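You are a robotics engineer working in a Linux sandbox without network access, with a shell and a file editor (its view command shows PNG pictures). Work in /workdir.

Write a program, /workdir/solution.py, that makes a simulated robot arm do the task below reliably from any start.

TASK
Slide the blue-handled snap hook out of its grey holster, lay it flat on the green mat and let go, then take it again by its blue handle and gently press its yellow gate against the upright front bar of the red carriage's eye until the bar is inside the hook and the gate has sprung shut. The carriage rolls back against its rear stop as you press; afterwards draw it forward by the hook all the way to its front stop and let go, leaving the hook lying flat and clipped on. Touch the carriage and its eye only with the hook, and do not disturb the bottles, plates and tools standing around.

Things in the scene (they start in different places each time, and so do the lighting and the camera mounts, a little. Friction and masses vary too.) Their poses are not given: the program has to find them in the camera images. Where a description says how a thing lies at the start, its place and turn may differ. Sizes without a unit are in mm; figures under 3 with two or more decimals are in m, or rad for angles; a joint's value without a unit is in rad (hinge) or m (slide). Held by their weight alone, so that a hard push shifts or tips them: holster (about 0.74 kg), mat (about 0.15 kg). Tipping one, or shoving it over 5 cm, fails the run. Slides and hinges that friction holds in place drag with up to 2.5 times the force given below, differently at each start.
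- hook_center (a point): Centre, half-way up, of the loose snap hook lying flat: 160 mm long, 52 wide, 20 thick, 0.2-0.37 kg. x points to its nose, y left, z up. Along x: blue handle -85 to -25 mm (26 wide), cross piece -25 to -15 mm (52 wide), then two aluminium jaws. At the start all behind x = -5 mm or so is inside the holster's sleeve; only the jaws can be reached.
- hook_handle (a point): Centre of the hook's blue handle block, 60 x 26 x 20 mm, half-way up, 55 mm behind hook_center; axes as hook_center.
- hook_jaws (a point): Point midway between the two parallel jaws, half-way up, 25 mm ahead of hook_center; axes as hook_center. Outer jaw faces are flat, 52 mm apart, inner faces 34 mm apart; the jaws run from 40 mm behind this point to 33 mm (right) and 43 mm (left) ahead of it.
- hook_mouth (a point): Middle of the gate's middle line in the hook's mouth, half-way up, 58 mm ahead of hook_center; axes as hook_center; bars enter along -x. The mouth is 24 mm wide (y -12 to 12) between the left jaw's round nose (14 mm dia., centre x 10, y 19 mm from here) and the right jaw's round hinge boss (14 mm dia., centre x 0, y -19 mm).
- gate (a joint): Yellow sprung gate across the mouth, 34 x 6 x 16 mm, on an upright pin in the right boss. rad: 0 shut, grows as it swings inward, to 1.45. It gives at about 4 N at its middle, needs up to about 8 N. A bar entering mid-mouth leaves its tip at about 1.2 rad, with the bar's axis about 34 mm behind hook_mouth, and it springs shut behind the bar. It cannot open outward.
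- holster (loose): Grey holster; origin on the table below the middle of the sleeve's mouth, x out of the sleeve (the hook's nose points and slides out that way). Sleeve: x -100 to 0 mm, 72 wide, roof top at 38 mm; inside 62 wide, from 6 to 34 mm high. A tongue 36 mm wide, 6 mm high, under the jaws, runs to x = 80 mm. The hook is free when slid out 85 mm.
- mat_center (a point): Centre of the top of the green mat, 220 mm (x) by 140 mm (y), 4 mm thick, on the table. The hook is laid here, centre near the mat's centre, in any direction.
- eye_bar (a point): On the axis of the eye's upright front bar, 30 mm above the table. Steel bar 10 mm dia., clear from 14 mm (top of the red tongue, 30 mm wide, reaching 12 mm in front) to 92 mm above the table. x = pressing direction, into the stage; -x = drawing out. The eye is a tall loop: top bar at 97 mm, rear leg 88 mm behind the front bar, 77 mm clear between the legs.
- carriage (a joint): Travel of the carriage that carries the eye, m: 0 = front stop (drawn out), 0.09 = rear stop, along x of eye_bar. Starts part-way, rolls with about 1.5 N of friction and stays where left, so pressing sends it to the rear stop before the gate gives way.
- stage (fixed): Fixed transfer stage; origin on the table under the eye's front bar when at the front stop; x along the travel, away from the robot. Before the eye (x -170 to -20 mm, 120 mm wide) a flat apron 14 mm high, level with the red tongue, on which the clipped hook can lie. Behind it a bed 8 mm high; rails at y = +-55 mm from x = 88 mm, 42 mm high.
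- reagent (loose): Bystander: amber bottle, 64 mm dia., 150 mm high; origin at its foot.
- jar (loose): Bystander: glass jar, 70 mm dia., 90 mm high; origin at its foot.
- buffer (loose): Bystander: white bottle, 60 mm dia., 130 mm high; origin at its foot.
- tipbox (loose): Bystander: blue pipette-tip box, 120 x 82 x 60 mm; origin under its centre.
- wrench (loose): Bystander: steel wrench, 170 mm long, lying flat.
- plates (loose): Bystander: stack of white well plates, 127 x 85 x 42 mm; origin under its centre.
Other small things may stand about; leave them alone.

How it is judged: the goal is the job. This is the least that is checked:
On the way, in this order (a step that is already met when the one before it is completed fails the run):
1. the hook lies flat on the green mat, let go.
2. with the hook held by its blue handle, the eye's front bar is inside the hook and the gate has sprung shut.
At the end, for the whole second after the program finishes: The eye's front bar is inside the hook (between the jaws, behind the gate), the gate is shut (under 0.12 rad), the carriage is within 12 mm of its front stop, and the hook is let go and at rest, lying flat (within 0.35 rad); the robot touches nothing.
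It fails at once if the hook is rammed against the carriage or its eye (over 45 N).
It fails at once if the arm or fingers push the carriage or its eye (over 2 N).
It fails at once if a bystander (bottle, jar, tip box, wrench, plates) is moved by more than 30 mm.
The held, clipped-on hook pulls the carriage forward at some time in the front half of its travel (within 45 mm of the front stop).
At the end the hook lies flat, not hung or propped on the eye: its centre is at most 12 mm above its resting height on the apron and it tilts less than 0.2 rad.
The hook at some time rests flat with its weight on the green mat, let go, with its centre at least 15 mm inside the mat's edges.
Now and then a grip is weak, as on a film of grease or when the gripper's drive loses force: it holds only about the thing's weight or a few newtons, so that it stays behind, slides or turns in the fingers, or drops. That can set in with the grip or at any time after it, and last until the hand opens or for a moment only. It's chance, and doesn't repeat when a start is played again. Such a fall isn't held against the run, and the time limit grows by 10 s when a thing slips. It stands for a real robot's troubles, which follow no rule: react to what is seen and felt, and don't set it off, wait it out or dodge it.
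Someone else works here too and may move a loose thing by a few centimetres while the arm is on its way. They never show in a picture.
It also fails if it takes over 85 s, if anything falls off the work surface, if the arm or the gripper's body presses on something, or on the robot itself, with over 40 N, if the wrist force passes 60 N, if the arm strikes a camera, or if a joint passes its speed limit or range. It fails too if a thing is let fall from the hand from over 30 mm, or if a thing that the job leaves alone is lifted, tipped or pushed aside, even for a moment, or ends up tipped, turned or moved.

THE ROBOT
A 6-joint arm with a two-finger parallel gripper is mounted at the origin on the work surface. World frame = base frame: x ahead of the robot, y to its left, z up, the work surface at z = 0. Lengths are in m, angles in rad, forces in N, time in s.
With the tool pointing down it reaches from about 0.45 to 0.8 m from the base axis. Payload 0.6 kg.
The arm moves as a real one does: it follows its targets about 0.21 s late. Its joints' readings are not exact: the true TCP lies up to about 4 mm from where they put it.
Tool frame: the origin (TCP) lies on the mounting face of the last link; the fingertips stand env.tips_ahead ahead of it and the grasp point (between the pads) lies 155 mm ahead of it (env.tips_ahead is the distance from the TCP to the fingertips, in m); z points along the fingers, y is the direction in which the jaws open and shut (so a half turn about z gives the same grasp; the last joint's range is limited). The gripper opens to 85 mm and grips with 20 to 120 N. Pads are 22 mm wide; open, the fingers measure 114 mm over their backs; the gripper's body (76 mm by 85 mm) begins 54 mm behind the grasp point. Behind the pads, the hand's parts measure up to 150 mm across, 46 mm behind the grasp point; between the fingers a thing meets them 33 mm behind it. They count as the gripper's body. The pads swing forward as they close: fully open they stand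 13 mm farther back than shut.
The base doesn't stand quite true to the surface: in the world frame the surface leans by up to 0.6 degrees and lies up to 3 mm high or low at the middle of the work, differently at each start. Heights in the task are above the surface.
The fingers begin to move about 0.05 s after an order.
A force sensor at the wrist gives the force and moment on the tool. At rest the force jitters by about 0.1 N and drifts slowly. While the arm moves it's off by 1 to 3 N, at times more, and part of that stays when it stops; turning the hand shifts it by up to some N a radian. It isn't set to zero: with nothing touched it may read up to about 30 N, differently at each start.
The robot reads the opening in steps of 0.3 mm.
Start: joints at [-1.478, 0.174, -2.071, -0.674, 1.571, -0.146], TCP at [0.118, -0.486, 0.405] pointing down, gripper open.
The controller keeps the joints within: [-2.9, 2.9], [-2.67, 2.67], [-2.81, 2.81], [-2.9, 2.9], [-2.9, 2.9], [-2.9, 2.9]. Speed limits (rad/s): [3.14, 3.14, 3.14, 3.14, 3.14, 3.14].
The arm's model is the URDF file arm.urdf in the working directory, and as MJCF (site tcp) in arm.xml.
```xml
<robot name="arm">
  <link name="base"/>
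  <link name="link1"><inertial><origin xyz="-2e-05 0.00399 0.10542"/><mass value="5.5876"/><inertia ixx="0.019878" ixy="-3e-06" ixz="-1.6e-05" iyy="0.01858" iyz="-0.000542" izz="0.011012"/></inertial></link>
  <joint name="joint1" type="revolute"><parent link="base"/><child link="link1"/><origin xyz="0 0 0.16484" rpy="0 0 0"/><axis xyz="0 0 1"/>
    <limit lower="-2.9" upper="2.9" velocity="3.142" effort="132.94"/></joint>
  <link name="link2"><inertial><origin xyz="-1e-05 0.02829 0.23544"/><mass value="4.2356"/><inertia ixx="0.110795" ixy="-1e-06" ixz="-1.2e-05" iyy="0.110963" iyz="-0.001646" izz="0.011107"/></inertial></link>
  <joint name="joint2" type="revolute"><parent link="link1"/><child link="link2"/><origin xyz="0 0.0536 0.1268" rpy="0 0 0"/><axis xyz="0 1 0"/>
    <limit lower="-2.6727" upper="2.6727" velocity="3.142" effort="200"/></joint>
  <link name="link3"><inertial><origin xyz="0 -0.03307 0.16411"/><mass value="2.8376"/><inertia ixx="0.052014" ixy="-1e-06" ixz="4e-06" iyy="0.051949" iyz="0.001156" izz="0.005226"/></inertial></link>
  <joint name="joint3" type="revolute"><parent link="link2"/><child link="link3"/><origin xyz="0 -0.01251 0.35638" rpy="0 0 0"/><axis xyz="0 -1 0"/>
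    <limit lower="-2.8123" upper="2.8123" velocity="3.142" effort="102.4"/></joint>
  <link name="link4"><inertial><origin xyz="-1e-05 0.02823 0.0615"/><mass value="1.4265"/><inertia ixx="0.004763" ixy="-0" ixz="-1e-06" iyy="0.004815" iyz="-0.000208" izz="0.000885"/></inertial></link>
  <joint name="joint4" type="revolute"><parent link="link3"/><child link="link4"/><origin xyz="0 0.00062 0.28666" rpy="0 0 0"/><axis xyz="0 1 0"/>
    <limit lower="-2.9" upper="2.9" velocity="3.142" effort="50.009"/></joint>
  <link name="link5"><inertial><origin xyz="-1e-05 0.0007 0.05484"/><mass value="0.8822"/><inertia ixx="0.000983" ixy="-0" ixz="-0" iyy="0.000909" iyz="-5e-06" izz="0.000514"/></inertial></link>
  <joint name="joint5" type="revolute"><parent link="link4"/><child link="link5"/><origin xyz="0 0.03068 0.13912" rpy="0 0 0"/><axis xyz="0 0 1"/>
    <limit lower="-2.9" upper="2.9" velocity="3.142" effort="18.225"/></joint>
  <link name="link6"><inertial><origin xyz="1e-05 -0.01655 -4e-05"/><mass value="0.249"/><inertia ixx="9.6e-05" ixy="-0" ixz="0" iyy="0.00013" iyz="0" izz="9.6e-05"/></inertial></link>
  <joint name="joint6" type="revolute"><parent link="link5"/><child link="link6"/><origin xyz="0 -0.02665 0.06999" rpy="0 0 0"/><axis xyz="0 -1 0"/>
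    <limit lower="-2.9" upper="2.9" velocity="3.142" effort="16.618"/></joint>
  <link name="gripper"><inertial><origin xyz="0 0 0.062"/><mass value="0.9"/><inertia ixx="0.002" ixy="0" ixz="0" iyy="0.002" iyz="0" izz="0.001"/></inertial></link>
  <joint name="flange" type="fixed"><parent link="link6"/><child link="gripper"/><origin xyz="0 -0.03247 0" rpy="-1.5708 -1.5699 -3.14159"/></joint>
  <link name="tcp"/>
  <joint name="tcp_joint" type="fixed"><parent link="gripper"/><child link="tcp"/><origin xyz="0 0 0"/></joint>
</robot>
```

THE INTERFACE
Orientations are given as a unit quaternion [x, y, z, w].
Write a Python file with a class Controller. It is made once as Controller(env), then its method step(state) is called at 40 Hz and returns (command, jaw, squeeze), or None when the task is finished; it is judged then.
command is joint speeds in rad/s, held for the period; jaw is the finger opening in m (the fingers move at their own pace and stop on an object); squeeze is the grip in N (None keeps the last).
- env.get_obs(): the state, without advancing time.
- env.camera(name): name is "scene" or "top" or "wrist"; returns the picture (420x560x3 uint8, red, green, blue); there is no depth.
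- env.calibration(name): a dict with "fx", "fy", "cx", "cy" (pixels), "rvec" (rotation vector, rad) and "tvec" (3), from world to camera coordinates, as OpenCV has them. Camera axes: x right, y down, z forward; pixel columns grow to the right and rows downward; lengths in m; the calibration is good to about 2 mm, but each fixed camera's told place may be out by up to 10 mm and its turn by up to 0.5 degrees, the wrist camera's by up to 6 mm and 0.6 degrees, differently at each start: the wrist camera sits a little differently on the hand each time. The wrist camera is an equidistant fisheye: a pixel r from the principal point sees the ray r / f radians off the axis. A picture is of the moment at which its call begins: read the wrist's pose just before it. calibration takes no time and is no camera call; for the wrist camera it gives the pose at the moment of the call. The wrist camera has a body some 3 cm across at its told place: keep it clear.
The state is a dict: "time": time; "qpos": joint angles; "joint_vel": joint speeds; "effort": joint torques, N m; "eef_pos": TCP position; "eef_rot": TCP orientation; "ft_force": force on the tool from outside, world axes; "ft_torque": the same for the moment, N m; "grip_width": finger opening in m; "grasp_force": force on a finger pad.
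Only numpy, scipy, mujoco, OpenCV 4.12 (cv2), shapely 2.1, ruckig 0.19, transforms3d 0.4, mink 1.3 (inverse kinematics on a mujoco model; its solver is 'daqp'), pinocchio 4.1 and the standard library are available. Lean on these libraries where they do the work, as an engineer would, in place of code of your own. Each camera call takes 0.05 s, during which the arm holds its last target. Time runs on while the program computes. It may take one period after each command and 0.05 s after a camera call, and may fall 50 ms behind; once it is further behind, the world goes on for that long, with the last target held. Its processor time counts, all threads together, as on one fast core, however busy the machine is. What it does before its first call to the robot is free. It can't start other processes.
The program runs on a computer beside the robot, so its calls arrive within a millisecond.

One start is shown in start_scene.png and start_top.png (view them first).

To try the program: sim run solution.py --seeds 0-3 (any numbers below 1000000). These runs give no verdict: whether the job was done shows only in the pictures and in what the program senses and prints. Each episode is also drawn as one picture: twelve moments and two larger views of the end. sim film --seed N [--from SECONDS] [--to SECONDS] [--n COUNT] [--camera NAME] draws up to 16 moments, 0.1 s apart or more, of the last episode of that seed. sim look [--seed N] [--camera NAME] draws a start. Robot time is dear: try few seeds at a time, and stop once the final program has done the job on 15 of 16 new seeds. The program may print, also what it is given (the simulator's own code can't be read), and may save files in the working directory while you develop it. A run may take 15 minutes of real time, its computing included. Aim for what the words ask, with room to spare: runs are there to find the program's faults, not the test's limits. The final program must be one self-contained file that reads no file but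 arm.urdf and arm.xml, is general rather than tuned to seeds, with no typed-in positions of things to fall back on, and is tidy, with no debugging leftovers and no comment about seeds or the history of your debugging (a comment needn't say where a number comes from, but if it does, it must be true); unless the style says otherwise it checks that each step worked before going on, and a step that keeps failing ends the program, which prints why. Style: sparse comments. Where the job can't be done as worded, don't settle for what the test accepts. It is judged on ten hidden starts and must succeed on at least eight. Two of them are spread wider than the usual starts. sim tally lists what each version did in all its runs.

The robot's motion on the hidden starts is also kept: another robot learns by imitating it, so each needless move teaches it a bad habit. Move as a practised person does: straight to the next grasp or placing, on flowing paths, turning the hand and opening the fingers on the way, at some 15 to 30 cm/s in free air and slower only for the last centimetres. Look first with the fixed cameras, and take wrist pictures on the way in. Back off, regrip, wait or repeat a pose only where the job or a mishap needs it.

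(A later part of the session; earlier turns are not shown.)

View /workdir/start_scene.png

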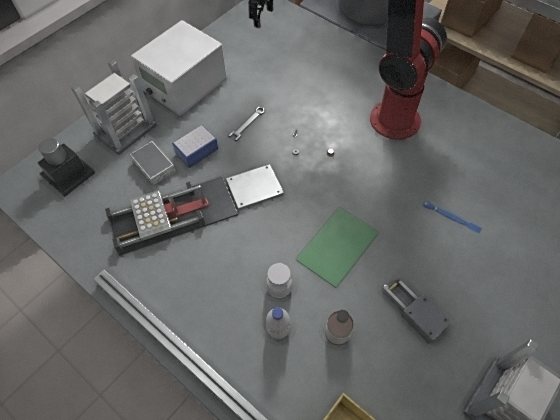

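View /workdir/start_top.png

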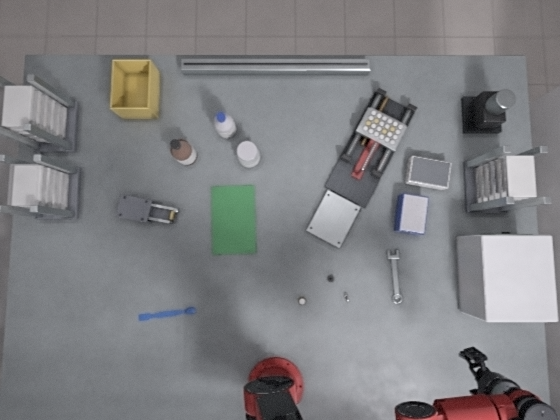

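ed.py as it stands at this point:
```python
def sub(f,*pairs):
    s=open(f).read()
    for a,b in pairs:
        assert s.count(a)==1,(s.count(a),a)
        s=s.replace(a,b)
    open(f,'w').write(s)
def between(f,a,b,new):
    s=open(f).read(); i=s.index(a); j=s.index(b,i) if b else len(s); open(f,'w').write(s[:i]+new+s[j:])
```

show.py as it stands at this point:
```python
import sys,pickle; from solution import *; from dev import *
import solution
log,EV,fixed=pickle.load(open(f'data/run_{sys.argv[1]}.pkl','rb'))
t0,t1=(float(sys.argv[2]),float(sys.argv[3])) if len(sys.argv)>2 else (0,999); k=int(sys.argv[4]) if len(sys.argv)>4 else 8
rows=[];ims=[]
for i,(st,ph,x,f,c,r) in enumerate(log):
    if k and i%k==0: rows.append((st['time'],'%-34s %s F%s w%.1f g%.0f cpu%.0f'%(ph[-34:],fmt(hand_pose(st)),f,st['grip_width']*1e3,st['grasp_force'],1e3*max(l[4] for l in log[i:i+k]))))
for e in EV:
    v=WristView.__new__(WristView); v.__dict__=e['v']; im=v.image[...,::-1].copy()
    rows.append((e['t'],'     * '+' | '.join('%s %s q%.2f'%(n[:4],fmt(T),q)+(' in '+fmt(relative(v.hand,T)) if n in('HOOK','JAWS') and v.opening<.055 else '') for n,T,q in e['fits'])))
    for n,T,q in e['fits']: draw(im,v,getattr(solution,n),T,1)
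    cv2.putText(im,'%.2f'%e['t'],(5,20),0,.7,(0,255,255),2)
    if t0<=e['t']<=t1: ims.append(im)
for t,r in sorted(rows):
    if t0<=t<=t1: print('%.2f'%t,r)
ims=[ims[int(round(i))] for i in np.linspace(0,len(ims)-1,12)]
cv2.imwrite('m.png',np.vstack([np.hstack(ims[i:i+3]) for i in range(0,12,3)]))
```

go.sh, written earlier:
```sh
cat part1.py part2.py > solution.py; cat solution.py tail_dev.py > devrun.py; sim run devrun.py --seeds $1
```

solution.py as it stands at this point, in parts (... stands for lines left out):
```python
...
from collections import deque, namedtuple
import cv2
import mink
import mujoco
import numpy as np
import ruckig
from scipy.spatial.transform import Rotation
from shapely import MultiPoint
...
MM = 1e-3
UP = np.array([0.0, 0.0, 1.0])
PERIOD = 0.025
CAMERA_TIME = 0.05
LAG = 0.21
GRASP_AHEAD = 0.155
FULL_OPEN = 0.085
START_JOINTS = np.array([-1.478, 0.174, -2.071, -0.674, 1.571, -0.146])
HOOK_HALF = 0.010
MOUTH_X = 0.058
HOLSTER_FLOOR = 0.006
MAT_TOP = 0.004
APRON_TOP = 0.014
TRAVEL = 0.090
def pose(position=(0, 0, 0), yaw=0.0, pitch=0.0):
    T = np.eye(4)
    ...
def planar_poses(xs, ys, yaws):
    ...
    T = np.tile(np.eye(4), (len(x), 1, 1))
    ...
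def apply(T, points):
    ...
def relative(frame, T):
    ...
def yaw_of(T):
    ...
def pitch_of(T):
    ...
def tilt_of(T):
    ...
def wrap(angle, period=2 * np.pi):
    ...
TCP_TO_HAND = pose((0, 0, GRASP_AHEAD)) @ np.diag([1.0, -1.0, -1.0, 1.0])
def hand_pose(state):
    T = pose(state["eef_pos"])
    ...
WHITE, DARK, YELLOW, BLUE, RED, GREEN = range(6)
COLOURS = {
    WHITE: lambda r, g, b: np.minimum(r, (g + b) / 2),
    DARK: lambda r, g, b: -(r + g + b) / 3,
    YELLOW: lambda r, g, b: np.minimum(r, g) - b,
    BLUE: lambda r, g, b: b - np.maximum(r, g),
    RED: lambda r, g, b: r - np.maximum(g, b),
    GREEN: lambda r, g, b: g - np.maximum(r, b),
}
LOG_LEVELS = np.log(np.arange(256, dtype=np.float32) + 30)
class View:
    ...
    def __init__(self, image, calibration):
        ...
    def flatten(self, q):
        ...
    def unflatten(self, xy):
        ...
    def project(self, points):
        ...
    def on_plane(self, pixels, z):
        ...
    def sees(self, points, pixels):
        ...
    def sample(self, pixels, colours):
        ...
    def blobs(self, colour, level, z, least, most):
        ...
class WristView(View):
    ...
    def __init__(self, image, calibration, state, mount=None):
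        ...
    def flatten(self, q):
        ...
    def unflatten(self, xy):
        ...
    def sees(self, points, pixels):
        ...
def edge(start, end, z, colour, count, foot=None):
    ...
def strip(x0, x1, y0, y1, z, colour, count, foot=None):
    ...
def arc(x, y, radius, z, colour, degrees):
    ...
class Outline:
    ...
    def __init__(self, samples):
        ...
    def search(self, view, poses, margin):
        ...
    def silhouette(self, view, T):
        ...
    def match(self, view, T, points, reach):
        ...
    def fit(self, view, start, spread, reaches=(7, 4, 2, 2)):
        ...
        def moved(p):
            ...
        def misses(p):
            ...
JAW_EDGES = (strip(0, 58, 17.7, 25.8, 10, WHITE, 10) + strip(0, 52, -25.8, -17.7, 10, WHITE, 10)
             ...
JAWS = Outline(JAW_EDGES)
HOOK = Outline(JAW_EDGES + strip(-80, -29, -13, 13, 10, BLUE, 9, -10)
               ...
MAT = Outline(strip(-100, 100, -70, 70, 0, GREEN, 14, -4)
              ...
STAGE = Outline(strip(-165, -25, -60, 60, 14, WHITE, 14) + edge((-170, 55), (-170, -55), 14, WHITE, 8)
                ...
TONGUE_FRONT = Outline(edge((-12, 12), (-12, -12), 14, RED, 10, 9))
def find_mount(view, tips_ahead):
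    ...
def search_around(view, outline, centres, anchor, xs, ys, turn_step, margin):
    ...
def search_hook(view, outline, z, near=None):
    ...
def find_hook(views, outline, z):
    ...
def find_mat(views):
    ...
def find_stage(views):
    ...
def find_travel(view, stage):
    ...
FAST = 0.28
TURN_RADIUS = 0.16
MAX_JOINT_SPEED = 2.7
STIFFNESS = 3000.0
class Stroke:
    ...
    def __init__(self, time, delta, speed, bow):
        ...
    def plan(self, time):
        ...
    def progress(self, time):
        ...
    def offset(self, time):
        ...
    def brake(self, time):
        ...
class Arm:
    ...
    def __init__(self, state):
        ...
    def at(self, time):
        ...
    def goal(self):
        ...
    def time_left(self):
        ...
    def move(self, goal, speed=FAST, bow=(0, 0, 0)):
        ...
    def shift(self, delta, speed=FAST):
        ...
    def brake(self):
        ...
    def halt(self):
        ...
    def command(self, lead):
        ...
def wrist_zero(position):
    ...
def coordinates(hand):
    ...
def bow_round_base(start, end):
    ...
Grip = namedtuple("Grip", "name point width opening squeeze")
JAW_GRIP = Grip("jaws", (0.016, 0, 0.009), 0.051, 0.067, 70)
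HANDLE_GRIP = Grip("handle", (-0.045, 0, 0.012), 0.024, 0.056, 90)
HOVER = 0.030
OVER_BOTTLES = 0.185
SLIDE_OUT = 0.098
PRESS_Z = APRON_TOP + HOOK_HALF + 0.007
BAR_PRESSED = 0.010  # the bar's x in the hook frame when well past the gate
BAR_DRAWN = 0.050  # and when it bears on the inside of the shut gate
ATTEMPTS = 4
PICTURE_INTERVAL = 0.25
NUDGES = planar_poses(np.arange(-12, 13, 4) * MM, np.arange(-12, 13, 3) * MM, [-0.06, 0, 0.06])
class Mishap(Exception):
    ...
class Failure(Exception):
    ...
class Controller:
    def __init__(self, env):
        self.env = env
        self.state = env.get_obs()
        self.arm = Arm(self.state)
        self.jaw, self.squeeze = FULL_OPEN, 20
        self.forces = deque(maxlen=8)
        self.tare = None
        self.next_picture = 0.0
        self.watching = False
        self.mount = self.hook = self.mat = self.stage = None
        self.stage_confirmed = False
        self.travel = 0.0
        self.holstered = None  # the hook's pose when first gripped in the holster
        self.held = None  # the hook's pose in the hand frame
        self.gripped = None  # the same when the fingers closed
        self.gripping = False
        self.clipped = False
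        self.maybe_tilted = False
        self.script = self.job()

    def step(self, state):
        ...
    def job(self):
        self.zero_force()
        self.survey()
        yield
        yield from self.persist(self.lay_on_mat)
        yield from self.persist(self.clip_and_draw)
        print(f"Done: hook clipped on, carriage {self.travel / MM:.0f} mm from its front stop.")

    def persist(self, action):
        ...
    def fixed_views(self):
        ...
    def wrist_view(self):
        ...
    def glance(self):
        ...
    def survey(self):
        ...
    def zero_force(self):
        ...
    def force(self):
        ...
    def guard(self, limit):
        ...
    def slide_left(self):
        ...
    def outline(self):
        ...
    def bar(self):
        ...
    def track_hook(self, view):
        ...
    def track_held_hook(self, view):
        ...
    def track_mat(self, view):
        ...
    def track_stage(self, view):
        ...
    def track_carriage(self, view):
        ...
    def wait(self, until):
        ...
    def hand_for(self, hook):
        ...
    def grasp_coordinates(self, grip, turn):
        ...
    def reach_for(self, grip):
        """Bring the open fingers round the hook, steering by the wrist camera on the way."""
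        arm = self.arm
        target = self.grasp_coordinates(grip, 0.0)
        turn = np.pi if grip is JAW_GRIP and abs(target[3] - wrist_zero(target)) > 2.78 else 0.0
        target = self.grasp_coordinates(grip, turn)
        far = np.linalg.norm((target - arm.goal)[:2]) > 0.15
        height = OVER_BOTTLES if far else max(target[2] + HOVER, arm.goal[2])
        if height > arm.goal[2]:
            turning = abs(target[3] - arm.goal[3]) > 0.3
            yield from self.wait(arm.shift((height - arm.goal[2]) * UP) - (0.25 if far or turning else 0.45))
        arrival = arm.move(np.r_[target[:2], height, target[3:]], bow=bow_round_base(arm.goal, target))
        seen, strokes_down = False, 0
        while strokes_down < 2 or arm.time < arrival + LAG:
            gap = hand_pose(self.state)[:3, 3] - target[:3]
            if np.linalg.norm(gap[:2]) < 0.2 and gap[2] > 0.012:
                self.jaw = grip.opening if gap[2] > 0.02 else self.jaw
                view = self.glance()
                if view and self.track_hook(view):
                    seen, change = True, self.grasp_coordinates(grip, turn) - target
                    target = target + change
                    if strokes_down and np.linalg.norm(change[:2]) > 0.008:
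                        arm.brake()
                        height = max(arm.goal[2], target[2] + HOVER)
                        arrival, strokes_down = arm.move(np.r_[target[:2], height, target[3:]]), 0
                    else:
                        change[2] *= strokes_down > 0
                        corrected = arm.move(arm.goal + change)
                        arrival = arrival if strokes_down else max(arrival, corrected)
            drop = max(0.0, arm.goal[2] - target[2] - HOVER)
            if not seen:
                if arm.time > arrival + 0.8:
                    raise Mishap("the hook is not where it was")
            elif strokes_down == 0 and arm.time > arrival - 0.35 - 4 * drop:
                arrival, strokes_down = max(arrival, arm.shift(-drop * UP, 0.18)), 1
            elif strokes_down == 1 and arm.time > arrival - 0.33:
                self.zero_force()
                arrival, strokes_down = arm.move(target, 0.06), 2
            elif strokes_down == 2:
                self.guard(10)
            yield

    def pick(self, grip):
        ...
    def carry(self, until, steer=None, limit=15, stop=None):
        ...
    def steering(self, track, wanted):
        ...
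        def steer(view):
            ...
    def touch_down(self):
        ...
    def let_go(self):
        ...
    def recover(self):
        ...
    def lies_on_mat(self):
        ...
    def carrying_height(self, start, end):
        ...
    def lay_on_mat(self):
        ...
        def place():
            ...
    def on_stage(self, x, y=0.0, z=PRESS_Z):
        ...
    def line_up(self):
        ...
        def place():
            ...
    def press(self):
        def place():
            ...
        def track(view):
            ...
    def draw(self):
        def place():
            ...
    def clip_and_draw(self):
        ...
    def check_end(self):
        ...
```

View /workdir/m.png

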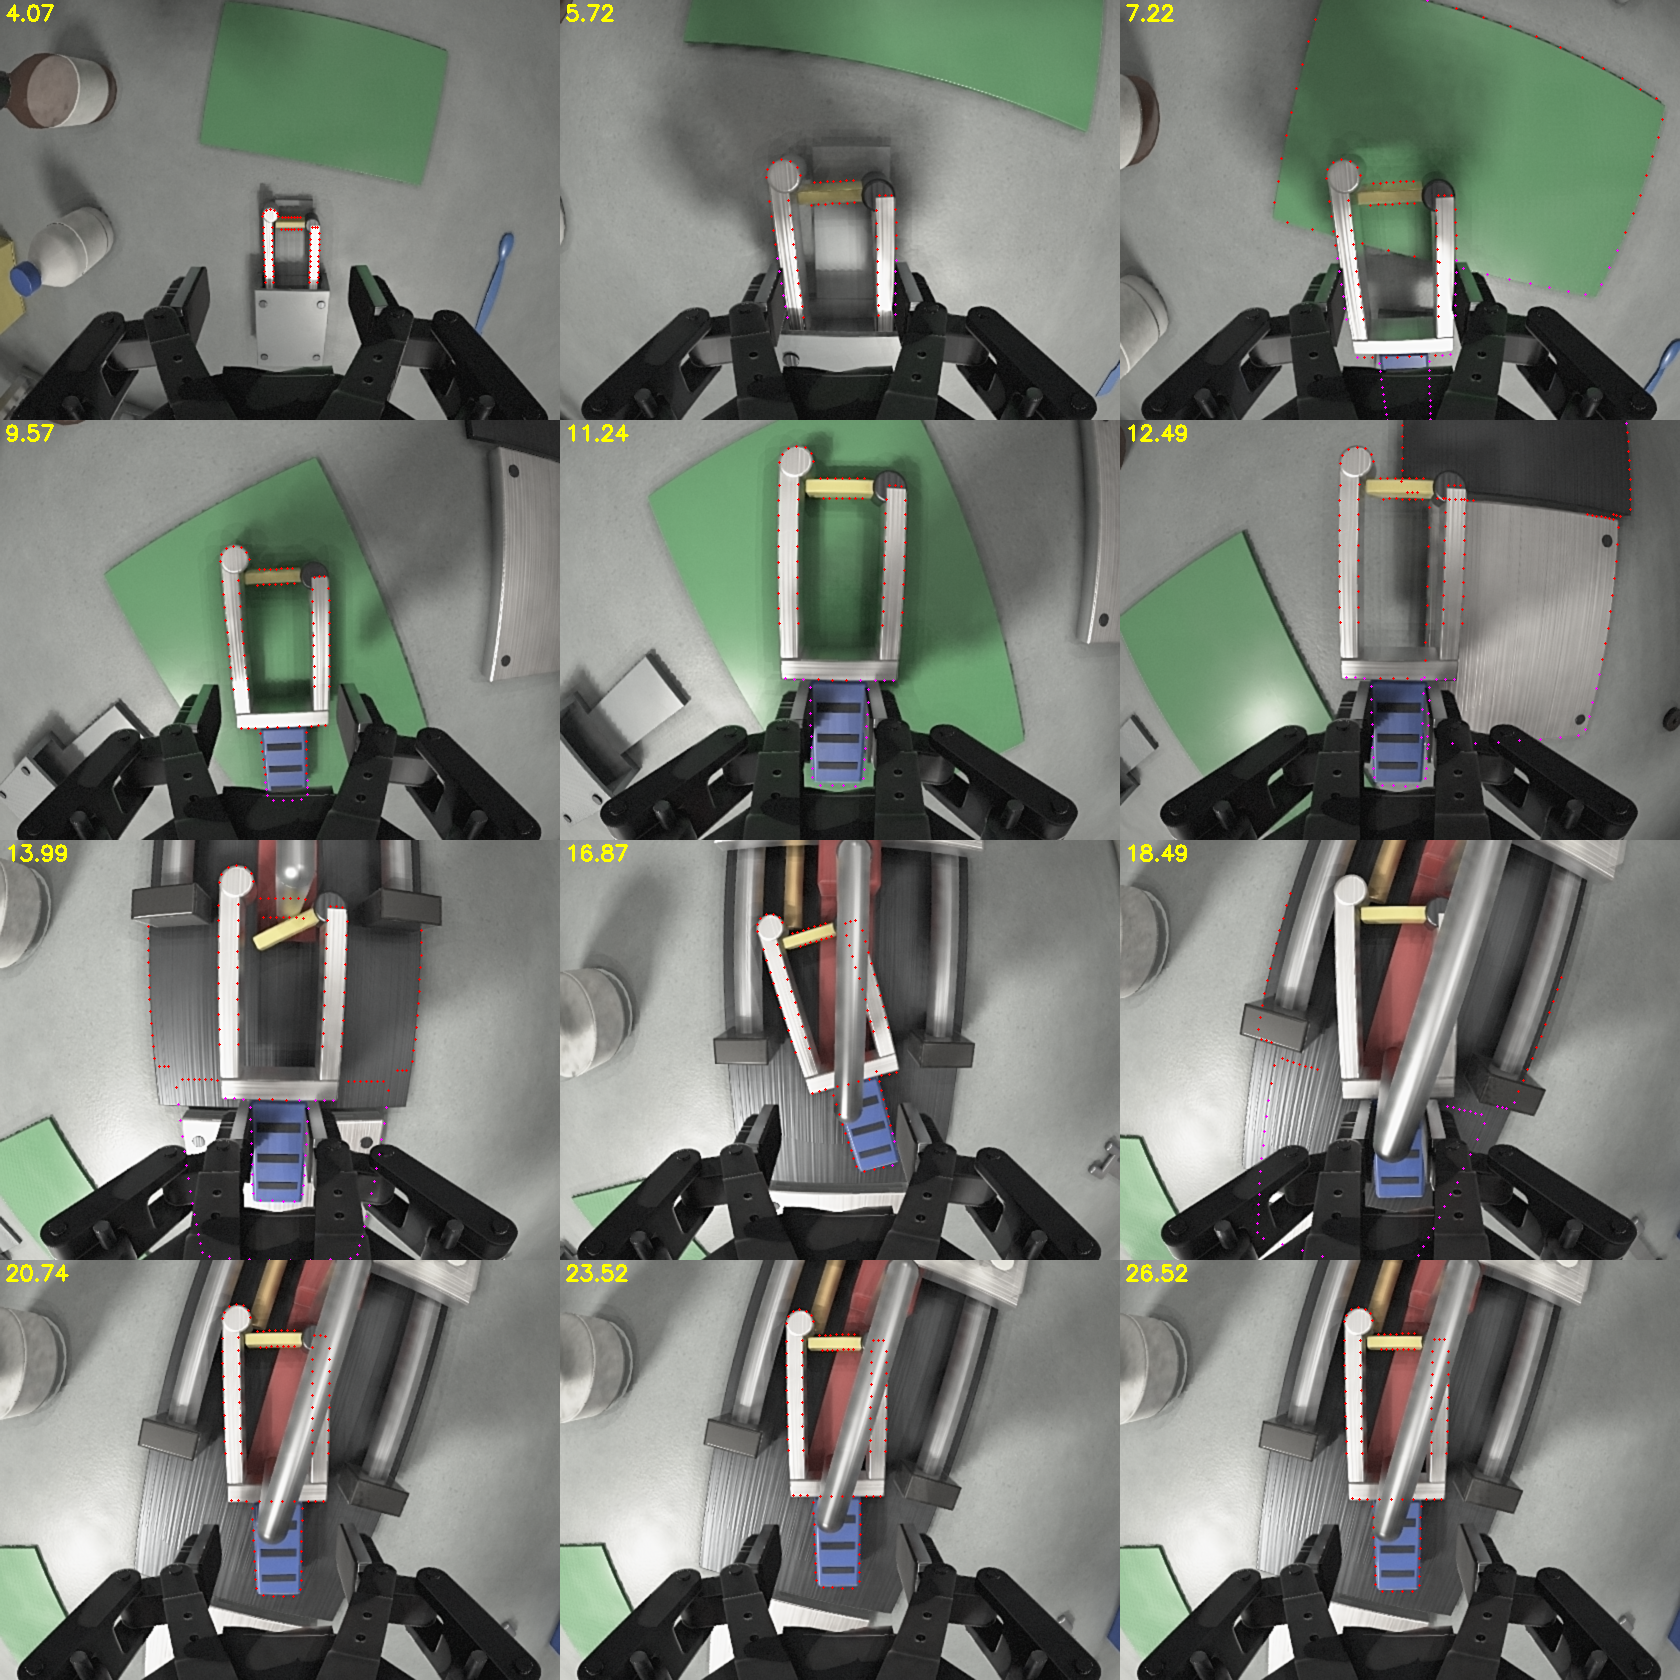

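```bash
cd /workdir; python3 - <<'E'
from ed import *
sub('part2.py',("deque(maxlen=8)\n        self.tare = None","deque([np.array(self.state[\"ft_force\"])], maxlen=8)\n        self.tare = self.forces[0]"),("        self.zero_force()\n        self.survey()\n","        self.survey()\n"))
E
rm data/run_*; sh go.sh 0-0; python3 show.py 241 4.5 99 10 | cut -c1-170
```

```text
seed 0: ran (20.06 s, 0.31 s of it while the program computed)
  peaks (forces smoothed over 0.04 s; joint_speed as a share of its limit): {'wrist_N': 11.95, 'joint_speed': 0.6}
  printed:
    Done: hook clipped on, carriage -0 mm from its front stop.
    data/run_241.pkl
seed 0 drawn, picture: /workdir/pics/film_6_0.png
1 run
4.66 lay_on_mat/pick/reach_for          [479.9 321.4  87.6] [-79.5  -0.   -0.1] F[ 0.6 -0.7  0.2] w67.1 g0 cpu19
4.71      * JAWS [475.5 337.9  15.1] [-79.6   0.    0. ] q0.95
4.96      * JAWS [475.5 336.9  15.3] [-79.8  -0.   -0. ] q0.94
5.01 lay_on_mat/pick/reach_for          [477.9 322.7  45.6] [-79.6  -0.   -0.1] F[ 0.7 -1.   0.1] w67.1 g0 cpu16
5.21      * JAWS [475.5 336.3  15.4] [-79.7  -0.   -0. ] q0.88
5.31 lay_on_mat/pick/reach_for          [478.1 321.5  28.5] [-79.8  -0.   -0.1] F[ 0.6 -1.  -0.5] w67.1 g0 cpu2
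5.56 lay_on_mat/pick                    [478.8 320.8  25.4] [-79.8   0.    0.1] F[ 0.4 -1.   0.2] w67.1 g0 cpu16
5.83      * JAWS [476.3 337.   15.8] [-79.7  -0.   -0. ] q0.88 in [-16.5  -0.2  -9.8] [ 0.1 -0.  -0.2]
5.86 lay_on_mat/carry                   [479.4 320.8  25.7] [-79.7   0.    0.2] F[-1.  -0.3  2. ] w50.5 g77 cpu23
6.08      * JAWS [476.3 336.9  15.9] [-79.5   0.4  -0. ] q0.86 in [-16.4  -0.3  -9.7] [ 0.2  0.4 -0.2] | MAT [474.  153.    3.7] [-0.6 -0.   0. ] q1.00
6.16 lay_on_mat/carry                   [479.3 317.5  25.6] [-79.7   0.    0. ] F[-0.4  1.8  2.3] w50.5 g77 cpu25
6.33      * JAWS [477.3 323.5  15.3] [-79.6  -0.9  -0.3] q0.92 in [-16.1  -0.2 -10.3] [ 0.1 -0.9 -0.2] | MAT [474.4 153.3   3.8] [-0.5 -0.   0. ] q1.00
6.46 lay_on_mat/carry                   [484.3 286.1  25.5] [-79.8  -0.   -0.1] F[-0.4  0.9 -1.9] w50.5 g76 cpu18
6.58      * JAWS [482.8 292.2  16. ] [-79.5   0.8  -0.3] q0.88 in [-16.3  -0.3  -9.5] [ 0.2  0.8 -0.2] | MAT [474.7 153.6   3.5] [-0.5  0.   0. ] q0.93
6.76 lay_on_mat/carry                   [491.6 246.1  25.6] [-79.8  -0.1  -0.1] F[-0.4 -0.  -4.1] w50.5 g76 cpu23
6.83      * JAWS [489.2 258.7  15.4] [-79.9  -1.1  -0.3] q0.98 in [-16.   -0.2 -10.2] [-0.1 -1.  -0.2] | MAT [475.1 153.6   3.6] [-0.6  0.   0. ] q0.96
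7.08      * HOOK [492.5 241.6  20.6] [-79.3  -1.7  -0.1] q0.92 in [-16.   -0.1 -11. ] [-0.2 -1.6 -0.2] | MAT [475.4 153.5   3.6] [-0.4 -0.   0. ] q0.97
7.11 lay_on_mat/carry                   [496.  223.1  35.5] [-77.6  -0.    0.1] F[-0.   0.4 -4.7] w50.5 g73 cpu20
7.33      * HOOK [489.6 228.   30.5] [-70.3   0.1  -0.1] q0.84 in [-16.4  -0.3 -10.3] [ 0.2  0.2 -0.2] | MAT [475.6 153.5   3.7] [-0.4 -0.   0. ] q0.88
7.41 lay_on_mat/carry                   [494.4 200.3  41.7] [-62.2  -0.1   0. ] F[-1.2  0.1 -4.5] w50.5 g73 cpu13
7.58      * HOOK [483.1 199.1  31.5] [-51.6   0.2  -0.1] q0.86 in [-16.6  -0.1 -10.8] [-0.1  0.3 -0.2]
7.71 lay_on_mat/carry                   [492.  165.4  42.2] [-36.8  -0.1   0. ] F[-3.3 -0.2 -4.5] w50.5 g73 cpu10
7.83      * HOOK [478.4 167.6  29.6] [-32.8  -2.6  -0.1] q0.92 in [-16.1   0.2 -12.1] [-0.7 -2.5 -0.2]
8.01 lay_on_mat/touch_down/carry        [491.1 149.3  33.9] [-25.   -0.1   0.1] F[-0.6 -0.6 -0.5] w50.5 g73 cpu2
8.26 lay_on_mat/touch_down/carry        [490.7 147.9  27.8] [-23.6  -0.1   0.1] F[-0.5 -0.4  4.2] w50.5 g73 cpu23
8.48      * HOOK [476.4 154.1  13.6] [-24.  -0.  -0.] q1.00
8.56 clip_and_draw/pick/reach_for/wait  [490.1 147.3  25.3] [-23.4   0.    0. ] F[-0.5 -0.2  2.4] w67.1 g0 cpu2
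8.81 clip_and_draw/pick/reach_for       [489.6 147.1  29. ] [-23.4   0.1  -0. ] F[-0.1 -0.4  1.9] w67.1 g0 cpu18
9.01      * HOOK [476.3 154.1  13.9] [-24.   0.   0.] q0.97
9.11 clip_and_draw/pick/reach_for       [479.7 152.   50.2] [-23.6  -0.1   0.1] F[ 0.2 -1.   3. ] w67.1 g0 cpu19
9.26      * HOOK [475.9 154.   13.4] [-24.   0.   0.] q0.92
9.41 clip_and_draw/pick/reach_for       [445.9 167.9  54.4] [-23.8  -0.1   0. ] F[-0.8  0.6  0.1] w56.1 g0 cpu18
9.51      * HOOK [475.9 153.3  13.3] [-24.1   0.1  -0. ] q0.85
9.71 clip_and_draw/pick/reach_for       [436.3 171.6  40. ] [-24.  -0.   0.] F[-0.2  0.5 -0.3] w56.1 g0 cpu19
9.76      * HOOK [475.8 153.1  13.2] [-24.    0.1  -0. ] q0.86
10.01 clip_and_draw/pick/reach_for       [434.7 171.3  26.8] [-24.1   0.   -0. ] F[-0.5  0.6 -0.6] w56.1 g0 cpu1
10.26 clip_and_draw/pick                 [435.  171.3  25.7] [-24.1  -0.    0. ] F[-0.3  0.7 -0.2] w42.8 g0 cpu2
10.51 clip_and_draw/line_up/carry        [435.5 171.5  26. ] [-24.1  -0.1   0.1] F[-0.4  0.   1.4] w24.1 g90 cpu22
10.56      * HOOK [476.4 153.1  13.2] [-24.3   0.1  -0. ] q0.91 in [ 44.8  -0.1 -12.9] [-0.2  0.2 -0.1]
10.81      * HOOK [476.5 153.   13.5] [-24.2   1.   -0. ] q0.88 in [ 45.   -0.1 -12.5] [-0.1  1.1 -0.1]
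10.86 clip_and_draw/line_up/carry        [434.2 171.1  26.4] [-24.    0.2  -0.1] F[ 0.3 -0.3 -4. ] w24.1 g90 cpu10
11.06      * HOOK [474.9 152.7  21.8] [-24.2   1.3  -0.2] q0.91 in [ 45.   -0.1 -12.8] [-0.1  1.1 -0.1]
11.16 clip_and_draw/line_up/carry        [435.4 169.6  46. ] [-23.9  -0.1   0. ] F[-0.   0.6 -4.6] w24.1 g89 cpu10
11.31      * HOOK [477.6 144.9  36.8] [-24.    1.2  -0.1] q0.86 in [ 45.   -0.1 -12.8] [-0.2  1.3 -0.1]
11.46 clip_and_draw/line_up/carry        [441.1 134.2  50.8] [-23.8   0.1  -0.1] F[ 0.3  0.7 -5.4] w24.1 g89 cpu9
11.56      * HOOK [484.1 106.1  38. ] [-24.    1.3  -0.2] q0.89 in [ 45.   -0.1 -12.9] [-0.2  1.2 -0.1]
11.76 clip_and_draw/line_up/carry        [452.2  72.2  51.1] [-23.6   0.1  -0.1] F[ 0.7 -0.8 -4.5] w24.1 g89 cpu15
11.81      * HOOK [493.6  54.1  38.6] [-23.9   2.1  -0.2] q0.89 in [ 45.2  -0.  -12.5] [-0.3  2.  -0.1]
12.06      * HOOK [502.5   0.6  38.1] [-23.7   1.3  -0.2] q0.85 in [ 45.1   0.  -13.2] [-0.3  1.3 -0.1] | STAG [549.5 -87.1  -3.4] [-23.5  -0.   -0. ] q0.67
12.11 clip_and_draw/press/carry          [465.   -3.   51.5] [-23.3   0.   -0.1] F[ 0.6 -0.5 -4.8] w24.1 g89 cpu12
12.31      * HOOK [510.7 -46.1  38.7] [-23.6  -0.1  -0.1] q0.74 in [ 45.    0.1 -13.2] [-0.3  0.  -0.1] | STAG [550.7 -87.1  -2.4] [-23.7  -0.    0. ] q0.85
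12.41 clip_and_draw/press/carry          [471.5 -43.4  48.7] [-23.2  -0.1  -0.1] F[-0.4 -0.4 -4.8] w24.1 g89 cpu11
12.56      * HOOK [515.2 -66.4  32. ] [-23.6   0.5  -0.1] q0.75 in [ 45.    0.2 -12.9] [-0.4  0.4 -0. ] | STAG [551.2 -87.1  -1.5] [-23.7  -0.   -0. ] q0.69
12.71 clip_and_draw/press/carry          [486.  -56.5  41.9] [-23.3  -0.1  -0. ] F[-0.  -0.3 -4.9] w24.1 g89 cpu12
12.81      * HOOK [530.9 -76.   28.9] [-23.7   0.4  -0.1] q0.79 in [ 45.1   0.1 -12.8] [-0.4  0.5 -0. ] | STAG [551.  -86.9  -1.3] [-23.4  -0.    0. ] q0.87
13.01 clip_and_draw/press/carry          [507.5 -66.6  41.3] [-23.3  -0.1  -0. ] F[ 0.2 -0.4 -4.7] w24.1 g89 cpu13
13.06      * HOOK [548.9 -84.6  28.8] [-23.4   0.6  -0.1] q0.77 in [ 45.2  -0.1 -12.6] [-0.1  0.6 -0.1] | STAG [552.  -86.7  -1.1] [-23.7   0.   -0. ] q0.85
13.31      * HOOK [565.  -91.6  28.1] [-23.4   0.9  -0.1] q0.72 in [ 45.1  -0.1 -12.6] [-0.   0.8 -0. ]
13.36 clip_and_draw/press/carry          [529.4 -75.7  41.4] [-23.5  -0.   -0. ] F[-2.3  0.9 -5.5] w24.1 g89 cpu11
13.56      * HOOK [576.3 -96.   28.8] [-23.7   0.1  -0.1] q0.77 in [ 44.6  -0.1 -12.9] [-0.1  0.  -0. ]
13.66 clip_and_draw/press/carry          [540.8 -80.6  41.5] [-23.7   0.1  -0.1] F[-6.4  0.8 -4.6] w24.1 g89 cpu11
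13.81      * HOOK [ 585.2 -101.    28.4] [-24.1   0.3  -0.2] q0.78 in [ 44.9  -0.2 -12.7] [-0.3  0.1 -0. ]
13.96 clip_and_draw/press/carry          [551.9 -86.8  41.7] [-23.9   0.1  -0.2] F[-5.8 -1.6 -4.5] w24.1 g89 cpu8
14.06      * HOOK [ 594.8 -106.2   29.1] [-24.2   0.1  -0.3] q0.77 in [ 44.9  -0.3 -12.7] [-0.3  0.1 -0. ]
14.26 clip_and_draw/press/carry          [563.9 -91.5  42.4] [-23.8  -0.1  -0.2] F[-3.7 -2.3 -4.9] w24.1 g89 cpu12
14.31      * HOOK [ 605.  -110.    29.9] [-24.1   0.   -0.2] q0.78 in [ 45.   -0.3 -12.7] [-0.3  0.1 -0. ]
14.56      * HOOK [ 616.7 -111.5   31.7] [-23.6  -0.2   0.2] q0.81 in [ 45.   -0.1 -12.6] [-0.1  0.1 -0. ]
14.61 clip_and_draw/press/carry          [577.9 -95.3  42.9] [-23.6  -0.1   0.1] F[ 0.3 -0.5 -5.3] w24.1 g89 cpu11
14.81      * HOOK [ 623.7 -115.2   30.5] [-23.7  -0.    0. ] q0.82 in [ 45.   -0.  -12.6] [-0.2  0.1 -0. ]
14.91 clip_and_draw/draw/carry           [584.1 -98.4  42.8] [-23.6  -0.1   0. ] F[ 0.2 -0.2 -4.9] w24.1 g89 cpu11
15.06      * HOOK [ 625.5 -116.8   30.3] [-23.8   0.   -0. ] q0.82 in [ 44.9  -0.  -12.7] [-0.2  0.2 -0. ]
15.21 clip_and_draw/draw/carry           [578.9 -97.2  42.1] [-23.6  -0.1  -0. ] F[ 0.6 -0.2 -4.8] w24.1 g89 cpu8
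15.31      * HOOK [ 617.  -114.2   29.8] [-23.8  -0.   -0.1] q0.78 in [ 45.   -0.1 -12.6] [-0.1  0.1 -0. ]
15.51 clip_and_draw/draw/carry           [555.6 -87.3  42.8] [-23.6  -0.1  -0. ] F[ 0.3 -0.3 -4.6] w24.1 g89 cpu11
15.56      * HOOK [ 596.7 -105.4   30.2] [-23.8  -0.   -0. ] q0.82 in [ 44.9  -0.1 -12.6] [-0.2  0.1 -0. ]
15.81      * HOOK [575.4 -96.5  31.6] [-23.8  -0.2  -0. ] q0.82 in [ 44.8  -0.  -12.8] [-0.2  0.2 -0. ]
15.86 clip_and_draw/draw/carry           [524.9 -74.5  44.1] [-23.6  -0.4   0. ] F[ 3.  -1.  -4.9] w24.1 g89 cpu12
16.06      * HOOK [552.9 -86.9  31.5] [-23.9  -0.2  -0. ] q0.79 in [ 44.9   0.  -13. ] [-0.3  0.2 -0. ]
16.16 clip_and_draw/draw/carry           [497.9 -63.1  44.3] [-23.6  -0.4   0. ] F[ 2.8 -1.3 -5.3] w24.1 g89 cpu2
16.41 clip_and_draw/draw/carry           [478.8 -55.   44.1] [-23.6  -0.4   0. ] F[-0.8 -0.1  0.8] w24.1 g89 cpu3
16.66 clip_and_draw/draw/carry           [470.  -51.   43.4] [-23.6  -0.3  -0. ] F[-0.5  0.2  0.9] w24.1 g89 cpu2
16.91 clip_and_draw/draw/carry           [464.9 -48.8  43.3] [-23.6  -0.2  -0. ] F[ 1.4 -1.   0.8] w24.1 g89 cpu14
17.03      * HOOK [506.1 -66.6  31.2] [-24.    0.2  -0. ] q0.79 in [ 44.9   0.2 -13.2] [-0.4  0.7 -0. ] | TONG [552.7 -87.   -1.1] [-23.7   0.    0. ] q1.00
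17.21 clip_and_draw/touch_down/carry     [464.8 -48.8  44.3] [-23.6  -0.5  -0. ] F[ 2.6 -1.1 -0.6] w24.1 g89 cpu1
17.46 clip_and_draw/touch_down/carry     [465.  -48.5  40.1] [-23.5  -0.2  -0. ] F[-1.9  0.6  0.9] w24.1 g89 cpu1
17.71 clip_and_draw/let_go               [465.1 -48.5  34.7] [-23.5  -0.1   0. ] F[-5.   1.6  5.4] w24.1 g91 cpu2
17.96 clip_and_draw/wait                 [464.7 -48.5  33.6] [-23.5  -0.    0. ] F[-5.2  2.3  3.7] w52.3 g0 cpu2
18.21 clip_and_draw/wait                 [465.2 -48.7  35.5] [-23.6  -0.1   0. ] F[-5.4  2.2  2.7] w56.1 g0 cpu1
18.46 clip_and_draw/wait                 [465.3 -48.8  53.2] [-23.6  -0.1   0. ] F[-5.3  2.3  3.3] w56.1 g0 cpu2
18.71                                    [466.  -49.   78.7] [-23.6  -0.3   0. ] F[-5.3  2.5  3.9] w56.1 g0 cpu23
18.76      * STAG [551.1 -87.   -1.7] [-23.7  -0.1   0. ] q0.80 | TONG [551.  -86.9  -1.7] [-23.7  -0.   -0. ] q1.00 | HOOK [507.1 -65.9  21.6] [-23.5   0.3   1.4] q0.85
```

View /workdir/pics/film_6_0.png

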